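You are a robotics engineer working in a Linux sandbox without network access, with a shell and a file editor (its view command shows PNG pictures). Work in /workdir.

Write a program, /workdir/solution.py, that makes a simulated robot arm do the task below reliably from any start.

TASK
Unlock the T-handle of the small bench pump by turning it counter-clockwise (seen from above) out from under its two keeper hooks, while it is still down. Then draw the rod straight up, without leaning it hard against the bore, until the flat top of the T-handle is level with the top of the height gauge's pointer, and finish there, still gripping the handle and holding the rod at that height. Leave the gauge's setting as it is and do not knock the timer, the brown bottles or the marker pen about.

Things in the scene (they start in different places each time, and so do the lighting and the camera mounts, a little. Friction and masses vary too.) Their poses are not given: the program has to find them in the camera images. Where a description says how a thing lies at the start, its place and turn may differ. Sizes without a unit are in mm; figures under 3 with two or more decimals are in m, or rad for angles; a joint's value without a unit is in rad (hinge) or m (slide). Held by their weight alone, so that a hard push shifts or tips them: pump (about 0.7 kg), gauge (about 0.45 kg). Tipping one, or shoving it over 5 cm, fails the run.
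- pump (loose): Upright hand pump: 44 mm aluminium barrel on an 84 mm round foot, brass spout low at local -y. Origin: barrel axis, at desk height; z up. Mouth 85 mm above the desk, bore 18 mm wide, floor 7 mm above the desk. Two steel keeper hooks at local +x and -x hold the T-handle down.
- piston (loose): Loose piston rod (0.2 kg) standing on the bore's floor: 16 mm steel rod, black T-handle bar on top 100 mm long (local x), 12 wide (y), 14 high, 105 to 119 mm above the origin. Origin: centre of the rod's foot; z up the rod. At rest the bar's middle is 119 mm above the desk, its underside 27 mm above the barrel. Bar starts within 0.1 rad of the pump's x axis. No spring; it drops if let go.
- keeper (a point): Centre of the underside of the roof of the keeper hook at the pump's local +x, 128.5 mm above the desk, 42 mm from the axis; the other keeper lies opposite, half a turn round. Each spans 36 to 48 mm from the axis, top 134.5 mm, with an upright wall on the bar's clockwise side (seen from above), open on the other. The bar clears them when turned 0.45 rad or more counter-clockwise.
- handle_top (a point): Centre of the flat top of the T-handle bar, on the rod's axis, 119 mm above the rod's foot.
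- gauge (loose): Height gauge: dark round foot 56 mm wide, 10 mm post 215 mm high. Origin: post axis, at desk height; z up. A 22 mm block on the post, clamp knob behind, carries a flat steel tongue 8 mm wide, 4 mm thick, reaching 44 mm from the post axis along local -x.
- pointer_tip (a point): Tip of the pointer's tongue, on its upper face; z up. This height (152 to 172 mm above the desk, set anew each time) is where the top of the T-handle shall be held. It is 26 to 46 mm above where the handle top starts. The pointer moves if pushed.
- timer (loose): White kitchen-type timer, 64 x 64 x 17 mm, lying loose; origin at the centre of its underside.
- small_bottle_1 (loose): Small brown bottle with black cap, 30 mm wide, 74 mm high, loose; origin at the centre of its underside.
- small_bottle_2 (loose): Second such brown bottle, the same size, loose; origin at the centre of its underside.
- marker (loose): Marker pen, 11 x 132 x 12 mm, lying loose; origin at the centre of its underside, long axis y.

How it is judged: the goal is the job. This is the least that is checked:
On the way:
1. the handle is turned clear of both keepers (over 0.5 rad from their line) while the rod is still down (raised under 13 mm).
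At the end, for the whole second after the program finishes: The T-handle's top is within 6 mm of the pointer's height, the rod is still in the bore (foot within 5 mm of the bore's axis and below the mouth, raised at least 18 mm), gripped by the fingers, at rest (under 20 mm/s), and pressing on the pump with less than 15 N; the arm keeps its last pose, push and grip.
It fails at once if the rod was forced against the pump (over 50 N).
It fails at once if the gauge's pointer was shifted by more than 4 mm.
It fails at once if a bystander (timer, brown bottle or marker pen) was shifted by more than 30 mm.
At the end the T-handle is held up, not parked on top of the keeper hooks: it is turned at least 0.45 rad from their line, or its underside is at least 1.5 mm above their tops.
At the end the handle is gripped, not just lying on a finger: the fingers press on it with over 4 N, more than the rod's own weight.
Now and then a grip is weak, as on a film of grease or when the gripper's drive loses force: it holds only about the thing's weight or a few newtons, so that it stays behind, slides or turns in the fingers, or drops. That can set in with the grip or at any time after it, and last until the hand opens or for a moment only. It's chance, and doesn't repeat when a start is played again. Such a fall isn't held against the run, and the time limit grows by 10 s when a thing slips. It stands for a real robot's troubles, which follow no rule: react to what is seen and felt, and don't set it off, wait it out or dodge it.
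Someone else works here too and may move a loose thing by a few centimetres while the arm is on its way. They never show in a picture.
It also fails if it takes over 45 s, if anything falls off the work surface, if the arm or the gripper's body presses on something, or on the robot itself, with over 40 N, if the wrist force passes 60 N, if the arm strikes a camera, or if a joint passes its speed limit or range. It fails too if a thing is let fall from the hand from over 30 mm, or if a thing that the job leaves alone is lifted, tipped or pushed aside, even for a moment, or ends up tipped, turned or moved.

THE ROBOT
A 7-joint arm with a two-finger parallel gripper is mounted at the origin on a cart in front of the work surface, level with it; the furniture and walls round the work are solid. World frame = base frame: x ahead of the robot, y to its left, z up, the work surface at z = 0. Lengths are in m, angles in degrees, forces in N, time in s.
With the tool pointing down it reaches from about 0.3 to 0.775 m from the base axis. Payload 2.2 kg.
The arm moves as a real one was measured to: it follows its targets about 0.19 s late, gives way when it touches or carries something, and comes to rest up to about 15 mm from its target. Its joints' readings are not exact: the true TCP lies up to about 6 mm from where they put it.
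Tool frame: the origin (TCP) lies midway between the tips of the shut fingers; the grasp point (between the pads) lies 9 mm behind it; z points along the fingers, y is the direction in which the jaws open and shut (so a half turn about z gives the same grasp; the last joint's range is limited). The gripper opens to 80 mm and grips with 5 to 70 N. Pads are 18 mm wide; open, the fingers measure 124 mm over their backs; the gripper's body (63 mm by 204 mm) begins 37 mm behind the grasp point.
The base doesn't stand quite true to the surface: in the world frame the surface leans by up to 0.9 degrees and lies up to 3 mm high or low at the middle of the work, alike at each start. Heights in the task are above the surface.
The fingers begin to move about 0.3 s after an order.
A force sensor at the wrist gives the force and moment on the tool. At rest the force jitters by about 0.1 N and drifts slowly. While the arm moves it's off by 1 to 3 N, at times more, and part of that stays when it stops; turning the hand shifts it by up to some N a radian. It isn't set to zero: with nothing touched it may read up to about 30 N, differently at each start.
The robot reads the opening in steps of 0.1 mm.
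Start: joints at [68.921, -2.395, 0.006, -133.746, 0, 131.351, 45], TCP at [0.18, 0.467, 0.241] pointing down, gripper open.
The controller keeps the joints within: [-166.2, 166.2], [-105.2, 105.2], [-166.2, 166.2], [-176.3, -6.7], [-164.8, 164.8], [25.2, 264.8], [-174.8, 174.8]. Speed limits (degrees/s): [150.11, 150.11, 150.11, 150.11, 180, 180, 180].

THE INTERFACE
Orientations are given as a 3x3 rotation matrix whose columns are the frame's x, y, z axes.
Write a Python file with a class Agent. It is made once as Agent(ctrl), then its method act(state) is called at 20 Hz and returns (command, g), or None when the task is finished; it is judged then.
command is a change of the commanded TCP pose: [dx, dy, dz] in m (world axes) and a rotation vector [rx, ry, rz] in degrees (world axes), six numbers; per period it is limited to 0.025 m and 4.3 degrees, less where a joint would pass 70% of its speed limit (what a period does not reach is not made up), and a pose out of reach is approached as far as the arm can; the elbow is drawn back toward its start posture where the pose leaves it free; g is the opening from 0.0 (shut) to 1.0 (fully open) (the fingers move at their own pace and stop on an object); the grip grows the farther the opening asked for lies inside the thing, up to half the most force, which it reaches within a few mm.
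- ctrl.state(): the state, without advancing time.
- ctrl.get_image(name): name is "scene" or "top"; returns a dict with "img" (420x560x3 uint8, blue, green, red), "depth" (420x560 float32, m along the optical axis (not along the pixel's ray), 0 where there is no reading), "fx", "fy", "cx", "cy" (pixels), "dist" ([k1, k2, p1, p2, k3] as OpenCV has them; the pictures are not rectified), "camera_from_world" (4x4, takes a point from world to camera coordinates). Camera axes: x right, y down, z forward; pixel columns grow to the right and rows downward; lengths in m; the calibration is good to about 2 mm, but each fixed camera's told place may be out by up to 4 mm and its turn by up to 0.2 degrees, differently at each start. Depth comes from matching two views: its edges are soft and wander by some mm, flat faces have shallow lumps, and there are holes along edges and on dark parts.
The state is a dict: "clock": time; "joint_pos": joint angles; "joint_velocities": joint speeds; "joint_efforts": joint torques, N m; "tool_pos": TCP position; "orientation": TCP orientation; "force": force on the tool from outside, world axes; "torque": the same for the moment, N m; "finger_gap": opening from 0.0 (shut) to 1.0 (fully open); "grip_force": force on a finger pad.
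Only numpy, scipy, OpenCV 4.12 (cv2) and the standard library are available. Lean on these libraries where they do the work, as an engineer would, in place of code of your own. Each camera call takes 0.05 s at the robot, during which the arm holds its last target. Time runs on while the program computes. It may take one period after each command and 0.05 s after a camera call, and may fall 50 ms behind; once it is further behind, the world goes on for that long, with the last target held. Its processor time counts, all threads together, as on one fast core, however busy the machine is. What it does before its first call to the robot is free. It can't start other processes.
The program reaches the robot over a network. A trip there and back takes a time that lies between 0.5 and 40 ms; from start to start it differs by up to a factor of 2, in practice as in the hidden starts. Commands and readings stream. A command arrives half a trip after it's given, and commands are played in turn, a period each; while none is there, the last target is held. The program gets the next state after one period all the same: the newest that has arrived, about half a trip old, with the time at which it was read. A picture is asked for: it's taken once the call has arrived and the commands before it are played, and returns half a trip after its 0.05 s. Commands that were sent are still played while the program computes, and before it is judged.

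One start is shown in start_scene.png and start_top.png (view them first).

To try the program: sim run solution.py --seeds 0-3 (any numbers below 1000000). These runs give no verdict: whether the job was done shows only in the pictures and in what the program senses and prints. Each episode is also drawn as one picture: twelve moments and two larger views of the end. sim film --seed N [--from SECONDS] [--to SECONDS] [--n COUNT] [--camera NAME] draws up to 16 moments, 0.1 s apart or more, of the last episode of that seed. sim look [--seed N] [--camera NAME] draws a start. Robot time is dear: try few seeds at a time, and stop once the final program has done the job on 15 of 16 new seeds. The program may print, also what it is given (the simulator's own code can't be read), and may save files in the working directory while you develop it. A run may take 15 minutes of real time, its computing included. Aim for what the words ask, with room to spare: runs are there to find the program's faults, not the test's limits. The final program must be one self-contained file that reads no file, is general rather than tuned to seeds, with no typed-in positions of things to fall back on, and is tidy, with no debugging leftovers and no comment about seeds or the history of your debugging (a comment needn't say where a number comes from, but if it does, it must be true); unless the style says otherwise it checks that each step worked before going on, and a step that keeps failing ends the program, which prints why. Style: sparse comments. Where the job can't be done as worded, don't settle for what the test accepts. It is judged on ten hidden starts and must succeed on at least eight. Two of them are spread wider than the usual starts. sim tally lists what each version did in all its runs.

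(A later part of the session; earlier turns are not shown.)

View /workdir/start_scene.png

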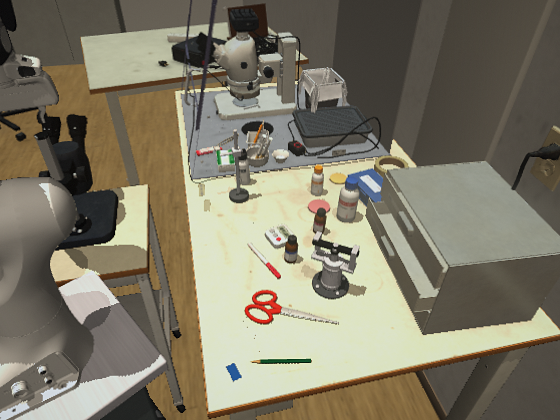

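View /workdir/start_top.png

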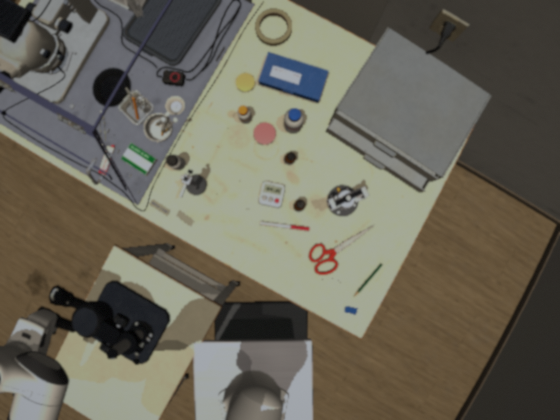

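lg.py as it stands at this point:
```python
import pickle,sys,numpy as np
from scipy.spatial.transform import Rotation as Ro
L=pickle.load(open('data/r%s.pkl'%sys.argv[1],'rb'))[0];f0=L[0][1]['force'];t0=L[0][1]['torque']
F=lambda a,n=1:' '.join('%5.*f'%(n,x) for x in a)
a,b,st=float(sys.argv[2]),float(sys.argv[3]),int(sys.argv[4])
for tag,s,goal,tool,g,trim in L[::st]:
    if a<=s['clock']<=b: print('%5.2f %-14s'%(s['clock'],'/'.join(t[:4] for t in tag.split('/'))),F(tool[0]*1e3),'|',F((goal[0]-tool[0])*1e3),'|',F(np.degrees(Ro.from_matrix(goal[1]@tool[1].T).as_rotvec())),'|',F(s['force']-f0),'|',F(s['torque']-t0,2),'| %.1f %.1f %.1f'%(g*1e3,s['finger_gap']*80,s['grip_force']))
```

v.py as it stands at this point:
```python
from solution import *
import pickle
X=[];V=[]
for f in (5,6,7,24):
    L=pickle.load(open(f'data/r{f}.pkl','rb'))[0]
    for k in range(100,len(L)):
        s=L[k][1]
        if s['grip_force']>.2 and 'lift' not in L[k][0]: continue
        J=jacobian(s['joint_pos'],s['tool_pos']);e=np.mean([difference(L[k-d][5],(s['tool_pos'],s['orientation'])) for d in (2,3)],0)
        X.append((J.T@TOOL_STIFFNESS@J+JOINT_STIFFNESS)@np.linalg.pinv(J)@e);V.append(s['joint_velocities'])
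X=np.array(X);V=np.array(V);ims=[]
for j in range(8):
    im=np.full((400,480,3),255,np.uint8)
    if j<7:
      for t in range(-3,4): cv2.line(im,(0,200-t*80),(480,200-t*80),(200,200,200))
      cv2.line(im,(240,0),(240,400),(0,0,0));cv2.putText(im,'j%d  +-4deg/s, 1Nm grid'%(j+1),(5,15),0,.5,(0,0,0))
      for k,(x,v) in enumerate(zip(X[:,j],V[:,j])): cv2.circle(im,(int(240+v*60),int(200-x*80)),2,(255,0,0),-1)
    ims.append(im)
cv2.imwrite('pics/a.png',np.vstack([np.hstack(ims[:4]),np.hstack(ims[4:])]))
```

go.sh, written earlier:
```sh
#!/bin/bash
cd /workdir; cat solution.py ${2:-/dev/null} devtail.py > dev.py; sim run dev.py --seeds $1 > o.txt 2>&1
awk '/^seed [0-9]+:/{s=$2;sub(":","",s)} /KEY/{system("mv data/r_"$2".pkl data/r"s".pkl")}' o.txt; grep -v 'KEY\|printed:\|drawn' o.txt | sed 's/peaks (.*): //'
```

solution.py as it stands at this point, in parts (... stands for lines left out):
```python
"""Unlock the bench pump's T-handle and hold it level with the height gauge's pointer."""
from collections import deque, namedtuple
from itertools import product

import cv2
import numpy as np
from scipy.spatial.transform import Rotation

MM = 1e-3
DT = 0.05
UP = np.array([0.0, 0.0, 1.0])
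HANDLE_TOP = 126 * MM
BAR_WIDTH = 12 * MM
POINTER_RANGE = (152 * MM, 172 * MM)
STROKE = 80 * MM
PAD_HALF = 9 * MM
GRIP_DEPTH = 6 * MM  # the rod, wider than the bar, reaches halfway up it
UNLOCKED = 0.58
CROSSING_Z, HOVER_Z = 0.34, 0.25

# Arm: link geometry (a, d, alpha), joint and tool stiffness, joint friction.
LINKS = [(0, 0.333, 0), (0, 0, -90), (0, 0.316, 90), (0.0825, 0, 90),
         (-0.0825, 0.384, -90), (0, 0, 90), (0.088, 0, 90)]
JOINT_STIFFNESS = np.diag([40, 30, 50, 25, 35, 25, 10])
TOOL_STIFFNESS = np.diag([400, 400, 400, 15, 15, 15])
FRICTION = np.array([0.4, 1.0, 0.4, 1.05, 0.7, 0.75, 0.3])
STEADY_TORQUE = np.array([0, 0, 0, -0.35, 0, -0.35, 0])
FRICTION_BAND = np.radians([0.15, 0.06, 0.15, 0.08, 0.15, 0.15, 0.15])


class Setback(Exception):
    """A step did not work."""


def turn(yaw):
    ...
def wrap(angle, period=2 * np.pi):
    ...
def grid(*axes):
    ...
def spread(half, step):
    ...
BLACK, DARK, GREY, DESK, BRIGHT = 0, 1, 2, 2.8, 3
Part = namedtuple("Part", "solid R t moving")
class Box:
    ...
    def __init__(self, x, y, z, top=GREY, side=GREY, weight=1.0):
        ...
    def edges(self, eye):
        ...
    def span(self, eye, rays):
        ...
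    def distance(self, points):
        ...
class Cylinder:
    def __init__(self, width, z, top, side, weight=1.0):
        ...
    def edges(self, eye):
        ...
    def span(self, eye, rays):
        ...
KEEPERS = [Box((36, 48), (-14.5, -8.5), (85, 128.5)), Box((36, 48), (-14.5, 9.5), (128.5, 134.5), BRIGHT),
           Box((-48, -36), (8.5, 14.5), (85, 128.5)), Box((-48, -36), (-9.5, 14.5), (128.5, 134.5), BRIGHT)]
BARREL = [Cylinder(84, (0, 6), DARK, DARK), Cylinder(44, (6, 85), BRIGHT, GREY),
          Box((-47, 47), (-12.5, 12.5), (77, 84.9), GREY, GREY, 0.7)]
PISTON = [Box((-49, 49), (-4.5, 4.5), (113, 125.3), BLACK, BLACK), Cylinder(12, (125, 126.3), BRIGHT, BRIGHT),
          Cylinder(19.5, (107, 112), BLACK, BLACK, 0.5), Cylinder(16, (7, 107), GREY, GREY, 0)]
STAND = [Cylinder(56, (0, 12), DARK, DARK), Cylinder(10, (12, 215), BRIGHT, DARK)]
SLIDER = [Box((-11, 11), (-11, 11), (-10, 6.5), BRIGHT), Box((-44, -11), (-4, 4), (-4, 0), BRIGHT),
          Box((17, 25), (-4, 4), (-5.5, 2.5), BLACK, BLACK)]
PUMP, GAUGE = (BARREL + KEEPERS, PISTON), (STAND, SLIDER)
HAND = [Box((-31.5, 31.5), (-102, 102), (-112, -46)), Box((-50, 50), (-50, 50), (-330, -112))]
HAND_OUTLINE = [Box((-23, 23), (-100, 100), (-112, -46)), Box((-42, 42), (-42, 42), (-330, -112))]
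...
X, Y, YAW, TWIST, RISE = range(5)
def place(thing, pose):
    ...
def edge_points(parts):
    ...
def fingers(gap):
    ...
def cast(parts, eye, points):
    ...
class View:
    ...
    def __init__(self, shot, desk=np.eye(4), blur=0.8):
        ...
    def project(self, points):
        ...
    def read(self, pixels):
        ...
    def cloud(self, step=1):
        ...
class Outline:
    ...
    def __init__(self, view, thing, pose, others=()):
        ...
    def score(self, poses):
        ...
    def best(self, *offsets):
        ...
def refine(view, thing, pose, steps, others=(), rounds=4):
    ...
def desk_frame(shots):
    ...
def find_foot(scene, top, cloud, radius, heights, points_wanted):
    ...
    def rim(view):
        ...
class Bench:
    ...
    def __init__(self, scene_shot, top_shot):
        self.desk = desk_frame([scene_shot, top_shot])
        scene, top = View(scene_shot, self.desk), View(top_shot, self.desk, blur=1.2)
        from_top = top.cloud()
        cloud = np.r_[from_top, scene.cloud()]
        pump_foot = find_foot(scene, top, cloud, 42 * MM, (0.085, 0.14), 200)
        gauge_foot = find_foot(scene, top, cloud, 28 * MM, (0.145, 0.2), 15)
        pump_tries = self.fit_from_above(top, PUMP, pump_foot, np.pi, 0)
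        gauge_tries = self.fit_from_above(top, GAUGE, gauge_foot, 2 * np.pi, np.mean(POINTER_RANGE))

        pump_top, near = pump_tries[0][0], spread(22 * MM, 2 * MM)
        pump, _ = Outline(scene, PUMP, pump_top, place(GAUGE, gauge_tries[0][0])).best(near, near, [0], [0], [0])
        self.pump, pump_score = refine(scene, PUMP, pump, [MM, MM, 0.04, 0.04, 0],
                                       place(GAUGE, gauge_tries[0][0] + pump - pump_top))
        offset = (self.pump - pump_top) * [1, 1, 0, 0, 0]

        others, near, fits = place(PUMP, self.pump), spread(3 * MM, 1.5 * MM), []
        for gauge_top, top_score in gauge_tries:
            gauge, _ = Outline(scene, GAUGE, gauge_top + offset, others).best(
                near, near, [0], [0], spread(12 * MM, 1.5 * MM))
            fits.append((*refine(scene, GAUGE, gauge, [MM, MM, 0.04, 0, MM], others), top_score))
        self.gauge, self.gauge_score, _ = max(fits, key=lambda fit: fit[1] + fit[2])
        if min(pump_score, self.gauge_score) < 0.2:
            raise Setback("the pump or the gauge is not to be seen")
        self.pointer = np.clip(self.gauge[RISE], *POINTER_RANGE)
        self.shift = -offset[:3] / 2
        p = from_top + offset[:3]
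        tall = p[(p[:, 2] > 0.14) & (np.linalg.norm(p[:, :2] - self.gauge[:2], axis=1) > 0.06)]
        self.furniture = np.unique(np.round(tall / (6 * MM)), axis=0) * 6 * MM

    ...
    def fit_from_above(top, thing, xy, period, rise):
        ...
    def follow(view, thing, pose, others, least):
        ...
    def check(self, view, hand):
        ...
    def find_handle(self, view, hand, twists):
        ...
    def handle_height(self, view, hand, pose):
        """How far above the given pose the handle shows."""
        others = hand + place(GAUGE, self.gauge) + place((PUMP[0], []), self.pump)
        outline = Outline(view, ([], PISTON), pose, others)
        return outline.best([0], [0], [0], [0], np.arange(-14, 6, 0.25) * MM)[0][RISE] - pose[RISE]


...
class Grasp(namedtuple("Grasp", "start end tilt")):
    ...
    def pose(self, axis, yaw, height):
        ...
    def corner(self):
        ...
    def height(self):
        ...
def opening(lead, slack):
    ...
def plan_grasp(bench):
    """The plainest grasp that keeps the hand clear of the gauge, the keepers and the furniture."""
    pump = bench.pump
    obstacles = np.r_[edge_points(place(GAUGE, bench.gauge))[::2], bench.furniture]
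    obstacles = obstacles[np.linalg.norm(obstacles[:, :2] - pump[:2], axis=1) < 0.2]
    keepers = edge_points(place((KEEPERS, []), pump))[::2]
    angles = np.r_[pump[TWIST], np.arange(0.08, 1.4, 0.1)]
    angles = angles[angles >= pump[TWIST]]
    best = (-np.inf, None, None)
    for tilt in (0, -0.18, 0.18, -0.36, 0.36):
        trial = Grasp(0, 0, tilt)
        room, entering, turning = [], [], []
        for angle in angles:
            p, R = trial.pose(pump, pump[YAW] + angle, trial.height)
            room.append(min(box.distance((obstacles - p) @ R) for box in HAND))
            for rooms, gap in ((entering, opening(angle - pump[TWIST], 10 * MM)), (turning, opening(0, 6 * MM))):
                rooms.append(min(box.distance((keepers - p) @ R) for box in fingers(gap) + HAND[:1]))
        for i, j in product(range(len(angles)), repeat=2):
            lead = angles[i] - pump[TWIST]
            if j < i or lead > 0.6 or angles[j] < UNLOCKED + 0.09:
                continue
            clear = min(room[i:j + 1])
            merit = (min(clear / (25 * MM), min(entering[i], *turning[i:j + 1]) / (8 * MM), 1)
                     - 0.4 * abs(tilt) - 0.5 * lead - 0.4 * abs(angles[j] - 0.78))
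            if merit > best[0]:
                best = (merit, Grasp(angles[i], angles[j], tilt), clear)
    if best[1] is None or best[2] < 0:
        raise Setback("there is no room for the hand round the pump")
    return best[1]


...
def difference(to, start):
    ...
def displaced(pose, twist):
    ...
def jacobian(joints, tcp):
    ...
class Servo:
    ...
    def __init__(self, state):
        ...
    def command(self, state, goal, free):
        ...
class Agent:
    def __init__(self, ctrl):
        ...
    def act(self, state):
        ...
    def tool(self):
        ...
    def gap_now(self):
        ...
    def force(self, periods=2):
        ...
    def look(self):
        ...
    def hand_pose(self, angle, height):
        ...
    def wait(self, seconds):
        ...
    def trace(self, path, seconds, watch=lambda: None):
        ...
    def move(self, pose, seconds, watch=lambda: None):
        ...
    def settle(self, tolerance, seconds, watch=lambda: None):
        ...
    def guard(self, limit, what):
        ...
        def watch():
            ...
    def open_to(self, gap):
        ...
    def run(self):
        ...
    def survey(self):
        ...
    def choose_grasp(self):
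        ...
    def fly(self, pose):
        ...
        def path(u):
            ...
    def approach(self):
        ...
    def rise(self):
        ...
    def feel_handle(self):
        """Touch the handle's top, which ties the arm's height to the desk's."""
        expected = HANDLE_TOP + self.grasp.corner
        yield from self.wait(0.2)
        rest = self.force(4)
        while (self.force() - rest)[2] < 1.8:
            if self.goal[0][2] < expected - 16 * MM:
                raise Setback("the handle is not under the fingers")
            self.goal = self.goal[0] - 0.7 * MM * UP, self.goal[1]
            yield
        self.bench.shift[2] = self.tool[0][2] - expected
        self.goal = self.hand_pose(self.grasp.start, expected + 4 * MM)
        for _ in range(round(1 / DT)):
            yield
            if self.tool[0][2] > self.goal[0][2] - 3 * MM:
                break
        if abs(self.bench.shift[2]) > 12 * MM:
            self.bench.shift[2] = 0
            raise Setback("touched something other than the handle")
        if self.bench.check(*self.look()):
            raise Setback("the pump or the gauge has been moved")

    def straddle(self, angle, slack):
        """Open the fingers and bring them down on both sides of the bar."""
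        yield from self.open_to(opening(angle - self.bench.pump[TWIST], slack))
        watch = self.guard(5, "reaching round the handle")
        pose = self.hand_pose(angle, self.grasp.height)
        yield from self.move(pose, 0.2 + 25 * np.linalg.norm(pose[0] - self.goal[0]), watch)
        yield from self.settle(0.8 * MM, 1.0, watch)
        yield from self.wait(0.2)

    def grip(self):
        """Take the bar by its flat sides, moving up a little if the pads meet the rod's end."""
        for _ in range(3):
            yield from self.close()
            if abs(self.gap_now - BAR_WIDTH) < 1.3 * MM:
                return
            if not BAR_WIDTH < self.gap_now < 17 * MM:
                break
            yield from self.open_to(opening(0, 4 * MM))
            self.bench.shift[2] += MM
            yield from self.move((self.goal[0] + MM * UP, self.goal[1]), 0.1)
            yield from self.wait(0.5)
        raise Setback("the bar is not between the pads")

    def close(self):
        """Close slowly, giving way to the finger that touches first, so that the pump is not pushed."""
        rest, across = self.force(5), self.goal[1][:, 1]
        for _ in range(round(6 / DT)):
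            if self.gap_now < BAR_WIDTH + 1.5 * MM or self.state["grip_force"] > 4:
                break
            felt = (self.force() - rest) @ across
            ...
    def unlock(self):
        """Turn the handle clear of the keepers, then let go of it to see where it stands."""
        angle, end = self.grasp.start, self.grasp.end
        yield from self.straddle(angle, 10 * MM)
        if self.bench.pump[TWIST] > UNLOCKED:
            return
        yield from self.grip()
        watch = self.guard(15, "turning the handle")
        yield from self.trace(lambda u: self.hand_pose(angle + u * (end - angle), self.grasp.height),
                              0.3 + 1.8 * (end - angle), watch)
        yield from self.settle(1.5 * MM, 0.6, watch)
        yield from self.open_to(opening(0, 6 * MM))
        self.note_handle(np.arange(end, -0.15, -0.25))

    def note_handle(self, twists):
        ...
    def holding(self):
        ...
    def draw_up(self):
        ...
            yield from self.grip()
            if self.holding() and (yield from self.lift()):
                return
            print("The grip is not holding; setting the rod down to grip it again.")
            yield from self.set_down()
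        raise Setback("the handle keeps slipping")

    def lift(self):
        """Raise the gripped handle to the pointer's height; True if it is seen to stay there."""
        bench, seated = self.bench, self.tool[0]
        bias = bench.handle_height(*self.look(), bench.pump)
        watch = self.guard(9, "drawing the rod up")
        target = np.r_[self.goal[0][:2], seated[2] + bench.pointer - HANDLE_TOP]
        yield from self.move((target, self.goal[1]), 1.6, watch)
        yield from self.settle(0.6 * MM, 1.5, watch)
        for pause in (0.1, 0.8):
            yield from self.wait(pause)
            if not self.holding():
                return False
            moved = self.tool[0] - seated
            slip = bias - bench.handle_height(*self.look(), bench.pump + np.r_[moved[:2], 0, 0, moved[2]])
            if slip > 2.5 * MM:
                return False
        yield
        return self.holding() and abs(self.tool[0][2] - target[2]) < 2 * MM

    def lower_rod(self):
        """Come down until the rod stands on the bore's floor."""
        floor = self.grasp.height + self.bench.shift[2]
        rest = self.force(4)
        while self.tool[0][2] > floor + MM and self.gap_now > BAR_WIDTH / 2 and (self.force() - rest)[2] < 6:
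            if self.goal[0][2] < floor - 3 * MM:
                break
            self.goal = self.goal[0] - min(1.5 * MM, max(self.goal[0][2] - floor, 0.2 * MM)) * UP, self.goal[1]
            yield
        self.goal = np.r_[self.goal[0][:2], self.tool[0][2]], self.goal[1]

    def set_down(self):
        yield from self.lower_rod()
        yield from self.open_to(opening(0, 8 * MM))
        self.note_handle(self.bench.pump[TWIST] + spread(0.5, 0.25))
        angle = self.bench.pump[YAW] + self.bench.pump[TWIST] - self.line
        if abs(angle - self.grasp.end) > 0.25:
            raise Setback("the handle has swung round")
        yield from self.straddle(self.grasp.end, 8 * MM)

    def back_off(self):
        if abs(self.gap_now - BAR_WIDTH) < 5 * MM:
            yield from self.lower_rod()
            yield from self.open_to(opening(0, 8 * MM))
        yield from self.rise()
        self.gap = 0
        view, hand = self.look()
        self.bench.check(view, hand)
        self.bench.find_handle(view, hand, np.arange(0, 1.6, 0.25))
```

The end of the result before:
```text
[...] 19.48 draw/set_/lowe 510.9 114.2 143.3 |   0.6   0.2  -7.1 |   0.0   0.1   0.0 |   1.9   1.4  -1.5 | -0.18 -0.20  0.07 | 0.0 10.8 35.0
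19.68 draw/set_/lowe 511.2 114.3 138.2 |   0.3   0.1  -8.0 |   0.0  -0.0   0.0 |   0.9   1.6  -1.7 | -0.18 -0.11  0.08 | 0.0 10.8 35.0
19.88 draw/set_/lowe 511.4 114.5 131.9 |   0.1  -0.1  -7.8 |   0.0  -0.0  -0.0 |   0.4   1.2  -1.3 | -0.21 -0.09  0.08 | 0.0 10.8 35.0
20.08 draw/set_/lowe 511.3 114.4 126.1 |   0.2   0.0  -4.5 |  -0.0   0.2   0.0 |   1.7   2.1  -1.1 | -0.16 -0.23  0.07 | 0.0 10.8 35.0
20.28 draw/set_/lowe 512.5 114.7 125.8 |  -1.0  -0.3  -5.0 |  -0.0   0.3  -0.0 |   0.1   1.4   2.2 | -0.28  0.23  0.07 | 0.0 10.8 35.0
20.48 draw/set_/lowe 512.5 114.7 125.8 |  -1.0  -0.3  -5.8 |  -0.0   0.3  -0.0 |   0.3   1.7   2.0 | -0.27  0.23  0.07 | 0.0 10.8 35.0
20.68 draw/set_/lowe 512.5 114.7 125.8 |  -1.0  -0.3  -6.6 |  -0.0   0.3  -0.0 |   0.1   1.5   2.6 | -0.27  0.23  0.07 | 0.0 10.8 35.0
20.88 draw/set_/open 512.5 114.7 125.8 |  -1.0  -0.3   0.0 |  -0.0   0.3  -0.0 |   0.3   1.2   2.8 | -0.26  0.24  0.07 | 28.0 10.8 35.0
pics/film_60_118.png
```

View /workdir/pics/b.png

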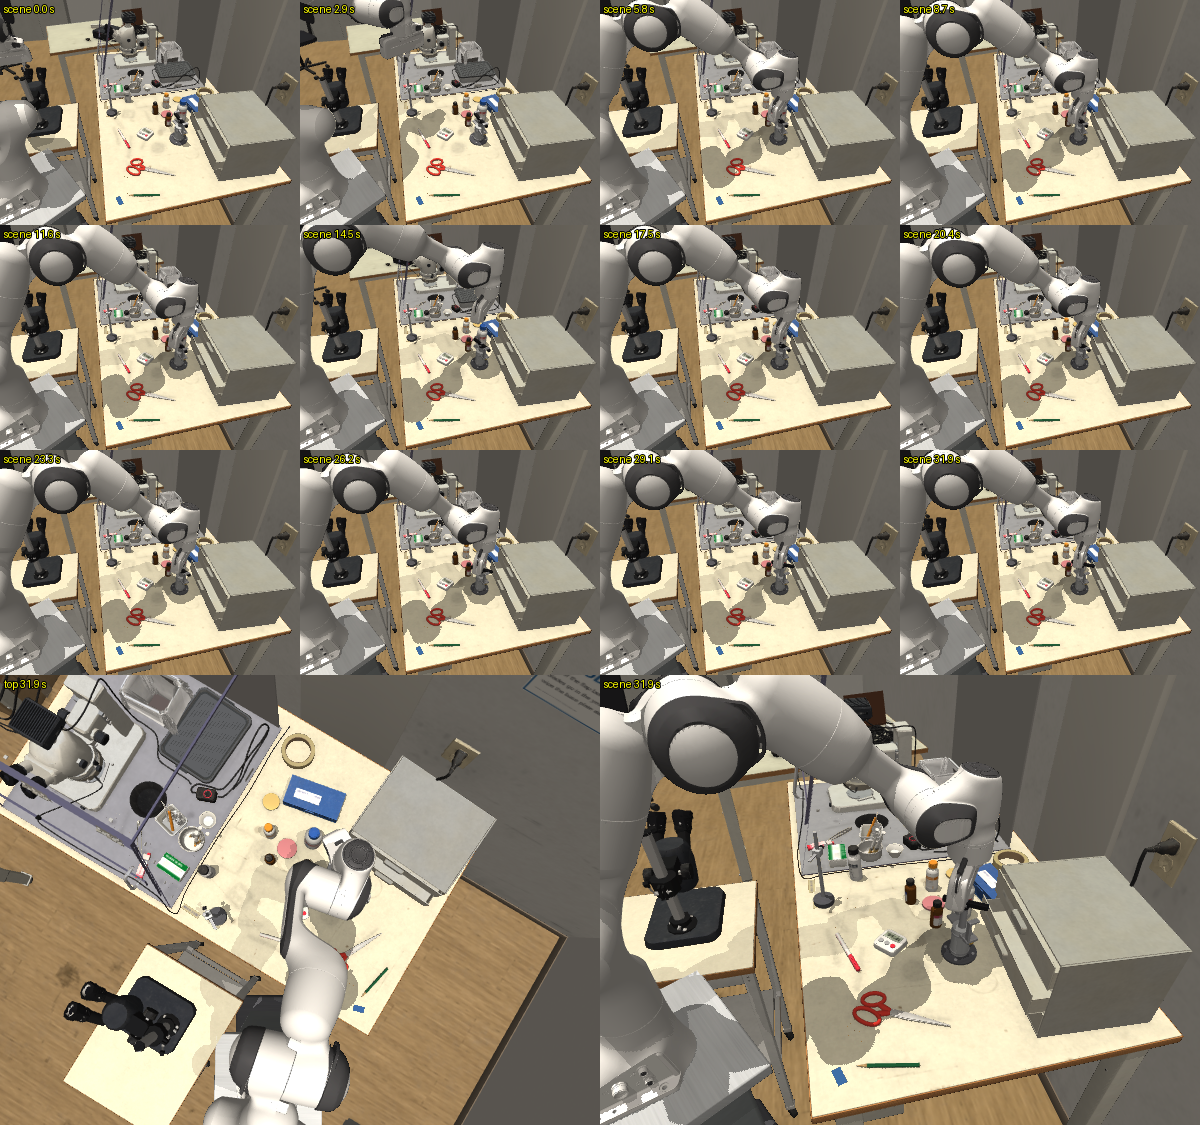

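```bash
cd /workdir; python3 lg.py 117 14.4 16.4 1 | cut -c1-165; cat > v.py <<'E'
from solution import *
import pickle,glob
np.set_printoptions(precision=1,suppress=True)
A=[];Y=[]
for i in list(range(100,120)):
    L,pics,B=pickle.load(open(f'data/r{i}.pkl','rb'));sh=pics[2]['shift'];p0=pics[2]['pump']
    k=next(k for k,l in enumerate(L) if 'lift' in l[0]);j=max(n for n in range(k) if L[n][1]['finger_gap']>.28)
    p,R=L[k][3];pp=[q for q in pics if 'pose' in q][0]['pump'];a=R[:2,1]
    F=np.mean([l[1]['force'] for l in L[k-3:k+1]],0)-np.mean([l[1]['force'] for l in L[j-4:j]],0)
    A.append([*a,sh[:2]@a*1e3]);Y.append((p[:2]-pp[:2]-sh[:2])@a*1e3)
    k1=next(k for k,l in enumerate(L) if 'unlock/trace' in l[0]);p1,R1=L[k1][3];a=R1[:2,1]
    if i!=118:A.append([*a,sh[:2]@a*1e3]);Y.append((p1[:2]-pp[:2]-sh[:2])@a*1e3)
    print(i,F,'gap %.1f %.1f'%(L[k][1]['finger_gap']*80,L[-1][1]['finger_gap']*80),((pp-p0)[:2]*1e3))
c=np.linalg.lstsq(np.array(A),Y,rcond=None)[0];print(c,np.std(Y-np.array(A)@c),np.sqrt(np.mean(np.square(Y))))
E
python3 v.py
```

```text
14.42 draw/grip/grip/clos 512.0 114.6 122.2 |  -0.5  -0.2  -0.2 |   0.0   0.1   0.0 |   0.3   1.7   0.3 | -0.14  0.06  0.07 | 14.2 19.5 0.0
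14.47 draw/grip/grip/clos 512.0 114.6 122.2 |  -0.5  -0.2  -0.2 |   0.0   0.1   0.0 |   0.4   1.9   0.2 | -0.14  0.05  0.08 | 13.5 18.9 0.0
14.52 draw/grip/grip/clos 512.0 114.6 122.2 |  -0.5  -0.2  -0.2 |   0.0   0.1   0.0 |   0.5   1.9  -0.0 | -0.14  0.05  0.08 | 12.8 18.1 0.0
14.57 draw/grip/grip/clos 512.0 114.6 122.2 |  -0.5  -0.2  -0.2 |   0.0   0.1   0.0 |   0.4   1.6  -0.0 | -0.15  0.04  0.09 | 12.1 17.5 0.0
14.62 draw/grip/grip/clos 512.0 114.6 122.2 |  -0.5  -0.2  -0.2 |   0.0   0.1   0.0 |   0.5   2.1   0.1 | -0.13  0.05  0.08 | 11.4 16.7 0.0
14.67 draw/grip/grip/clos 512.0 114.6 122.2 |  -0.5  -0.2  -0.2 |   0.0   0.1   0.0 |   0.6   1.8   0.1 | -0.15  0.05  0.07 | 10.7 16.1 0.0
14.72 draw/grip/grip/clos 512.0 114.5 122.2 |  -0.5  -0.1  -0.2 |   0.0   0.1   0.0 |   0.4   2.0   0.4 | -0.15  0.06  0.08 | 10.0 15.3 0.0
14.77 draw/grip/grip/clos 512.0 114.5 122.2 |  -0.5  -0.0  -0.2 |   0.0   0.1   0.0 |   0.6   2.0   0.0 | -0.12  0.04  0.08 | 9.3 14.6 0.1
14.82 draw/grip/grip/clos 512.0 114.4 122.2 |  -0.5   0.0  -0.2 |   0.0   0.1   0.0 |   0.4   1.9   0.2 | -0.14  0.02  0.09 | 8.6 14.0 0.0
14.87 draw/grip/grip/clos 512.0 114.3 122.2 |  -0.5   0.1  -0.2 |   0.0   0.1   0.1 |   0.6   2.0   0.0 | -0.15  0.04  0.08 | 0.0 13.2 0.0
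14.92 draw/grip/grip/clos 512.0 114.3 122.2 |  -0.5   0.1  -0.2 |   0.0   0.1   0.1 |   1.3   2.5   0.4 |  0.01 -0.10  0.07 | 0.0 12.6 0.4
14.97 draw/grip/grip/clos 512.0 114.3 122.2 |  -0.5   0.1  -0.2 |   0.0   0.1   0.0 |   1.5   2.9   0.5 |  0.04 -0.17  0.06 | 0.0 11.9 3.6
15.02 draw/grip/grip/clos/wait 512.0 114.3 122.2 |  -0.5   0.1  -0.2 |   0.0   0.1   0.0 |   1.2   2.6   0.6 |  0.06 -0.16  0.07 | 0.0 11.5 29.0
15.07 draw/grip/grip/clos/wait 512.0 114.3 122.2 |  -0.5   0.1  -0.2 |   0.0   0.1   0.0 |   1.6   2.9   0.6 |  0.03 -0.16  0.08 | 0.0 11.4 35.0
15.12 draw/grip/grip/clos/wait 512.0 114.3 122.2 |  -0.5   0.1  -0.2 |   0.0   0.1   0.0 |   1.6   2.7   0.6 |  0.03 -0.15  0.08 | 0.0 11.4 35.0
15.17 draw/grip/grip/clos/wait 512.0 114.3 122.2 |  -0.5   0.1  -0.2 |   0.0   0.1   0.0 |   1.5   2.7   0.7 |  0.03 -0.16  0.07 | 0.0 11.4 35.0
15.22 draw/grip/grip/clos/wait 512.0 114.3 122.2 |  -0.5   0.1  -0.2 |   0.0   0.1   0.0 |   1.4   2.8   0.7 |  0.03 -0.17  0.08 | 0.0 11.4 35.0
15.27 draw/lift/move/trac 512.0 114.3 122.2 |  -0.5   0.1  -0.1 |   0.0   0.1   0.0 |   1.5   2.5   0.5 |  0.03 -0.17  0.08 | 0.0 11.4 35.0
15.38 draw/lift/move/trac 512.0 114.4 122.2 |  -0.5   0.1   0.3 |   0.0   0.1   0.0 |   1.3   2.6   0.6 |  0.01 -0.17  0.09 | 0.0 11.4 35.0
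15.43 draw/lift/move/trac 512.0 114.4 122.2 |  -0.5   0.1   0.9 |   0.0   0.1   0.0 |   1.4   2.6   0.7 |  0.02 -0.16  0.08 | 0.0 11.4 35.0
15.47 draw/lift/move/trac 512.0 114.4 122.2 |  -0.5   0.1   1.7 |   0.0   0.1   0.0 |   1.7   2.7   0.5 |  0.03 -0.17  0.07 | 0.0 11.4 35.0
15.53 draw/lift/move/trac 512.0 114.4 122.2 |  -0.5   0.1   2.6 |   0.0   0.1   0.0 |   1.5   2.7  -0.6 |  0.02 -0.15  0.07 | 0.0 11.4 35.0
15.57 draw/lift/move/trac 512.0 114.4 122.2 |  -0.5   0.1   3.7 |   0.0   0.1   0.0 |   1.4   2.6  -0.8 |  0.04 -0.17  0.08 | 0.0 11.4 35.0
15.62 draw/lift/move/trac 512.1 114.4 122.2 |  -0.6   0.1   5.0 |   0.0   0.1   0.0 |   1.4   2.8  -1.0 |  0.05 -0.17  0.08 | 0.0 11.4 35.0
15.68 draw/lift/move/trac 512.1 114.4 122.3 |  -0.6   0.1   6.4 |   0.0   0.1  -0.0 |   1.4   2.9  -1.9 |  0.04 -0.17  0.07 | 0.0 11.4 35.0
15.72 draw/lift/move/trac 512.1 114.4 122.3 |  -0.6   0.1   7.9 |   0.0   0.1  -0.0 |   1.5   2.8  -2.0 |  0.03 -0.17  0.07 | 0.0 11.4 35.0
15.78 draw/lift/move/trac 512.0 114.3 122.4 |  -0.5   0.1   9.5 |   0.0   0.1  -0.0 |   1.6   2.9  -2.3 |  0.02 -0.17  0.07 | 0.0 11.4 35.0
15.82 draw/lift/move/trac 511.9 114.2 122.7 |  -0.4   0.2  10.9 |   0.0   0.1  -0.0 |   1.7   2.9  -2.4 |  0.01 -0.19  0.08 | 0.0 11.4 35.0
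15.88 draw/lift/move/trac 511.8 114.1 123.3 |  -0.3   0.3  12.2 |   0.0   0.0   0.0 |   0.8   2.5  -2.3 |  0.01 -0.18  0.06 | 0.0 11.4 35.0
15.93 draw/lift/move/trac 511.7 114.0 124.2 |  -0.2   0.4  13.2 |   0.0   0.0   0.0 |   1.1   2.1  -2.1 |  0.02 -0.18  0.08 | 0.0 11.4 35.0
15.97 draw/lift/move/trac 511.6 114.0 125.5 |  -0.1   0.4  13.8 |   0.0  -0.0   0.0 |   1.4   2.5  -2.3 |  0.01 -0.20  0.07 | 0.0 11.4 35.0
16.02 draw/lift/move/trac 511.5 114.0 127.1 |  -0.0   0.5  14.3 |   0.0  -0.0   0.0 |   1.6   2.5  -2.1 |  0.01 -0.21  0.08 | 0.0 11.4 35.0
16.07 draw/lift/move/trac 511.5 113.9 128.8 |   0.0   0.5  14.5 |   0.1  -0.0   0.0 |   1.1   2.7  -2.1 | -0.00 -0.20  0.08 | 0.0 11.4 35.0
16.12 draw/lift/move/trac 511.4 113.9 130.8 |   0.0   0.5  14.5 |   0.1  -0.1   0.0 |   1.2   2.2  -1.2 | -0.04 -0.09  0.08 | 0.0 11.6 20.9
16.18 draw/lift/move/trac 511.5 113.8 133.0 |   0.0   0.6  14.3 |   0.1  -0.1  -0.0 |   1.3   2.0  -1.9 | -0.02 -0.12  0.07 | 0.0 10.9 35.0
16.23 draw/lift/move/trac 511.6 113.7 135.1 |  -0.1   0.7  14.1 |   0.1  -0.2  -0.0 |   0.7   1.7  -1.8 | -0.07 -0.01  0.06 | 0.0 10.8 35.0
16.27 draw/lift/move/trac 511.7 113.6 137.2 |  -0.2   0.8  13.9 |   0.1  -0.3  -0.0 |   0.4   2.2  -1.3 | -0.07 -0.01  0.07 | 0.0 10.8 35.0
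16.32 draw/lift/move/trac 511.8 113.5 139.3 |  -0.3   1.0  13.7 |   0.1  -0.3  -0.0 |   0.3   2.2  -1.8 | -0.05 -0.02  0.09 | 0.0 10.8 35.0
16.38 draw/lift/move/trac 511.8 113.4 141.3 |  -0.3   1.0  13.4 |   0.1  -0.2   0.0 |   0.7   2.1  -2.1 | -0.08  0.04  0.08 | 0.0 10.8 35.0
100 [1.1 0.2 0.1] gap 11.4 11.4 [-2.5  0.5]
101 [-0.   0.1  0. ] gap 11.4 11.4 [-2.2  0. ]
102 [0.1 0.  0. ] gap 11.5 11.5 [-0.2  0.5]
103 [-0.1 -0.7  1.2] gap 11.4 11.4 [-1.  -0.8]
104 [ 0.9  0.4 -1.4] gap 11.4 11.4 [-4.   1.5]
105 [-1.1 -0.3  1.8] gap 11.5 11.5 [-0.5  0.3]
106 [0.1 0.2 0.9] gap 11.4 11.4 [0.5 0. ]
107 [0.5 1.2 0.4] gap 11.5 11.5 [-1.3  0.3]
108 [ 0.9  0.6 -0.1] gap 11.5 11.5 [-1.7  0.5]
109 [ 0.9 -0.   0.8] gap 11.4 11.4 [-2.5  1. ]
110 [0.3 0.6 0.8] gap 11.4 11.4 [0.  0.3]
111 [1.2 1.3 0.3] gap 11.4 11.4 [-2.7 -0.3]
112 [ 1.9 -0.1  0.1] gap 11.4 11.4 [-0.5  0. ]
113 [ 0.1 -0.2  0.7] gap 11.5 11.5 [-1.   0.3]
114 [-0.9 -0.4  2.1] gap 11.4 11.4 [0. 0.]
115 [-0.3 -0.2  1.5] gap 11.5 11.5 [-0.2  0. ]
116 [-0.5 -0.6  2.4] gap 11.4 11.4 [-0.2  0. ]
117 [0.9 0.9 0.4] gap 11.4 11.4 [-3.   0.3]
118 [-2.6  0.2  2.6] gap 11.4 11.1 [ 5.5 -2.1]
119 [ 0.2 -0.4  0.2] gap 11.5 11.5 [-0.8  1. ]
[ 5.2 -1.3  0.2] 1.8168918896440291 4.652812191919511
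```

```bash
cd /workdir; python3 - <<'E'
s=open('solution.py').read()
def rep(a,b):
    global s
    assert s.count(a)==1,a
    s=s.replace(a,b)
rep("CROSSING_Z, HOVER_Z = 0.34, 0.25\n","CROSSING_Z, HOVER_Z = 0.34, 0.25\nFIRST_SLACK, SLACK = 12 * MM, 6 * MM  # beside the bar, before and after its place has been felt\nHAND_EYE = np.array([4.5, -1, 0]) * MM  # mean offset measured between the arm's readings and the cameras\n")
rep("self.shift = -offset[:3] / 2","self.shift = HAND_EYE - offset[:3] / 2")
rep("opening(angle - pump[TWIST], 10 * MM)), (turning, opening(0, 6 * MM))","opening(angle - pump[TWIST], FIRST_SLACK)), (turning, opening(0, SLACK))")
rep("np.radians([0.15, 0.06, 0.15, 0.08, 0.15, 0.15, 0.15])","np.radians([0.22, 0.06, 0.22, 0.08, 0.22, 0.15, 0.15])")
rep("abs(self.bench.shift[2]) > 12 * MM","abs(self.bench.shift[2]) > 15 * MM")
rep("expected - 16 * MM","expected - 18 * MM")
rep('''        """How far above the given pose the handle shows."""''','''        """How far above the given pose the handle shows; NaN if it does not show."""''')
rep("""        return outline.best([0], [0], [0], [0], np.arange(-14, 6, 0.25) * MM)[0][RISE] - pose[RISE]
""","""        found, score = outline.best([0], [0], [0], [0], np.arange(-10, 6, 0.25) * MM)
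        return found[RISE] - pose[RISE] if score > 0.15 and len(outline.points) > 8 else np.nan
""")
a=s.index("    def straddle");b=s.index("    def grip(self)")
s=s[:a]+'''    def straddle(self, angle, slack):
        """Bring the open fingers down on both sides of the bar, opening wider if one lands on it."""
        for extra in (0, 6 * MM, 12 * MM):
            yield from self.open_to(opening(angle - self.bench.pump[TWIST], slack + extra))
            watch = self.guard(3.5, "reaching round the handle")
            pose = self.hand_pose(angle, self.grasp.height)
            try:
                yield from self.move(pose, 0.2 + 25 * np.linalg.norm(pose[0] - self.goal[0]), watch)
                yield from self.settle(MM, 0.9, watch)
                yield from self.wait(0.2)
                if self.tool[0][2] < pose[0][2] + 1.5 * MM:
                    return
            except Setback as why:
                print("Trying again:", why)
            yield from self.clear_handle(angle)
        raise Setback("the fingers do not get round the handle")

    def clear_handle(self, angle):
        self.goal = self.hand_pose(angle, HANDLE_TOP + self.grasp.corner + 4 * MM)
        for _ in range(round(1 / DT)):
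            yield
            if self.tool[0][2] > self.goal[0][2] - 3 * MM:
                break

'''+s[b:]
rep("""        self.goal = self.hand_pose(self.grasp.start, expected + 4 * MM)
        for _ in range(round(1 / DT)):
            yield
            if self.tool[0][2] > self.goal[0][2] - 3 * MM:
                break
        if abs""","""        yield from self.clear_handle(self.grasp.start)
        if abs""")
rep("""        yield from self.straddle(angle, 10 * MM)
        if self.bench.pump[TWIST] > UNLOCKED:
            return
""","""        yield from self.straddle(angle, FIRST_SLACK)
        if self.bench.pump[TWIST] > end - 0.05:
            return
""")
rep("yield from self.open_to(opening(0, 6 * MM))","yield from self.open_to(opening(0, SLACK))")
rep("yield from self.open_to(opening(0, 4 * MM))","yield from self.open_to(opening(0, SLACK))")
s=s.replace("opening(0, 8 * MM)","opening(0, SLACK)").replace("self.grasp.end, 8 * MM","self.grasp.end, SLACK")
a=s.index("    def lift(self)");b=s.index("    def lower_rod")
s=s[:a]+'''    def lift(self):
        """Raise the gripped handle to the pointer's height; True if it is felt and seen to stay there."""
        bench, seated = self.bench, self.tool[0]
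        bias = bench.handle_height(*self.look(), bench.pump)
        watch = self.guard(9, "drawing the rod up")
        target = np.r_[self.goal[0][:2], seated[2] + bench.pointer - HANDLE_TOP]
        for _ in chain(self.move((target, self.goal[1]), 1.6, watch), self.settle(MM, 1.0, watch)):
            yield
            if self.gap_now < BAR_WIDTH / 2:
                return False
        for pause in (0.1, 0.9):
            yield from self.wait(pause)
            if not self.holding():
                return False
            moved = self.tool[0] - seated
            slip = bias - bench.handle_height(*self.look(), bench.pump + np.r_[moved[:2], 0, 0, moved[2]])
            if slip > 2 * MM:
                return False
        yield
        return self.holding() and abs(self.tool[0][2] - target[2]) < 2 * MM

'''+s[b:]
rep("import product","import chain, product")
a=s.index("    def lower_rod");b=s.index("    def set_down")
s=s[:a]+'''    def lower_rod(self):
        """Come down until the rod stands on the bore's floor or is no longer in the fingers."""
        floor = self.grasp.height + self.bench.shift[2]
        rest, (p, R) = self.force(4), self.goal
        z = self.tool[0][2]
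        for _ in range(round(2.2 / DT)):
            if self.tool[0][2] < floor + MM or self.gap_now < BAR_WIDTH / 2 or (self.force() - rest)[2] > 3.5:
                break
            z -= np.clip(0.3 * (z - floor), 0, 2 * MM)
            self.goal = np.r_[p[:2], z], R
            yield
        self.goal = np.r_[p[:2], self.tool[0][2]], R

'''+s[b:]
open('solution.py','w').write(s)
E
cat > inj.py <<'E'


# fault injection: wrong first estimate, a drop in mid-lift
_B = Agent
class Agent(_B):
    done = 0
    def survey(s):
        yield from super().survey()
        s.bench.pump[:3] += [.02, -.028, .2]
    def act(s, st):
        r = super().act(st)
        if r is not None and s.done < 6 and (s.done or (st['grip_force'] > 20 and .14 < s.tool[0][2] < .18)):
            s.done += 1
            return r[0], .17
        return r
E
./go.sh 118,117; ./go.sh 120,121 inj.py
```

```text
seed 118: ran (20.61 s, 0.88 s of it while the program computed)
  {'wrist_N': 3.2, 'joint_speed': 0.49}
    1.4 pump 610.1 -202.2 69.6 4.6 0.0 | gauge 489.9 162.4 29.9 0.0 160.4 | shift [ 6.2 -1.2  0. ] grasp [0.68 0.78 0.  ]
    13.3 grip give 0.4 dz 8.7 gap 11.5 F 35.0 err [-0.3 -1.6  0.2]
    14.5 handle 611.1 -202.0 69.1 45.3 0.0
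    16.3 grip give 0.0 dz 8.7 gap 11.5 F 34.9 err [-0.1 -0.  -0.1]
    16.3 height -0.75 rise 0.0
    18.2 height 0.0 rise 34.2
    19.1 height -0.5 rise 34.5
seed 117: ran (20.48 s, 0.72 s of it while the program computed)
  {'wrist_N': 2.73, 'joint_speed': 0.29}
    1.2 pump 503.9 112.9 78.7 -0.9 0.0 | gauge 604.0 -140.5 -6.9 0.0 168.5 | shift [6.6 1.7 0. ] grasp [-0.015  0.78   0.   ]
    11.3 grip give 2.2 dz 1.9 gap 11.8 F 7.0 err [-0.6 -0.4 -0.5]
    13.7 handle 501.9 112.1 78.1 47.0 0.0
    15.4 grip give 0.0 dz 1.9 gap 11.4 F 35.0 err [-0.7  0.2 -0.4]
    15.4 height -1.25 rise 0.0
    18.1 height -1.5 rise 41.8
    19.0 height -1.25 rise 42.1
2 run
seed 120: ran (31.63 s, 0.79 s of it while the program computed)
  {'wrist_N': 3.71, 'joint_speed': 0.46}
    1.1 pump 465.4 -63.5 110.6 1.7 0.0 | gauge 479.1 -218.9 -6.6 0.0 154.9 | shift [ 3.6 -2.5  0. ] grasp [0.03 0.78 0.  ]
    3.5 MOVED 445.1 -35.9 99.0 1.7 0.0 | 479.1 -218.9 -6.6 0.0 154.9
    3.5 pump 445.1 -35.9 99.0 1.7 0.0 | gauge 479.1 -218.9 -6.6 0.0 154.9 | shift [ 3.6 -2.5  0. ] grasp [0.03 0.78 0.  ]
    14.3 grip give 0.0 dz 3.1 gap 11.4 F 35.0 err [-0.1 -0.4 -0.2]
    17.1 handle 444.1 -35.4 99.6 44.7 0.0
    18.9 grip give 0.0 dz 3.1 gap 11.4 F 35.0 err [-0.3 -0.9 -0.3]
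    18.9 height -1.5 rise 0.0
    The grip is not holding; setting the rod down to grip it again.
    21.5 handle 443.9 -35.9 99.6 45.3 0.0
    24.6 grip give 0.4 dz 3.1 gap 11.9 F 3.9 err [-0.6 -0.2 -0.6]
    The grip is not holding; setting the rod down to grip it again.
    25.1 handle 443.9 -35.9 99.6 45.3 0.0
    27.3 grip give 0.0 dz 3.1 gap 11.4 F 35.0 err [-0.4 -0.  -0.2]
    27.3 height -1.25 rise 0.0
    29.2 height -0.75 rise 28.7
    30.1 height -0.75 rise 28.8
seed 121: ran (26.82 s, 0.82 s of it while the program computed)
  {'wrist_N': 3.92, 'joint_speed': 0.35}
    1.3 pump 503.1 44.9 106.0 5.4 0.0 | gauge 532.6 -72.5 351.3 0.0 159.2 | shift [ 3.9 -2.8  0. ] grasp [0.095 0.68  0.18 ]
    3.5 MOVED 483.1 72.8 94.5 5.4 0.0 | 532.6 -72.5 351.3 0.0 159.2
    3.5 pump 483.1 72.8 94.5 5.4 0.0 | gauge 532.6 -72.5 351.3 0.0 159.2 | shift [ 3.9 -2.8  0. ] grasp [0.095 0.78  0.   ]
    12.3 grip give 1.2 dz 1.0 gap 11.4 F 35.0 err [-0.3 -0.1 -0.2]
    14.6 handle 482.1 72.8 93.9 45.3 0.0
    16.3 grip give 0.0 dz 1.0 gap 11.4 F 35.0 err [-0.2 -0.2 -0.2]
    16.3 height -0.75 rise 0.0
    The grip is not holding; setting the rod down to grip it again.
    18.9 handle 481.9 72.8 95.1 45.3 0.0
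    22.5 grip give 0.0 dz 1.0 gap 11.5 F 35.0 err [ 0.3 -0.5 -0.1]
    22.5 height -1.0 rise 0.0
    24.4 height -1.25 rise 33.1
    25.3 height -1.25 rise 33.0
2 run
```

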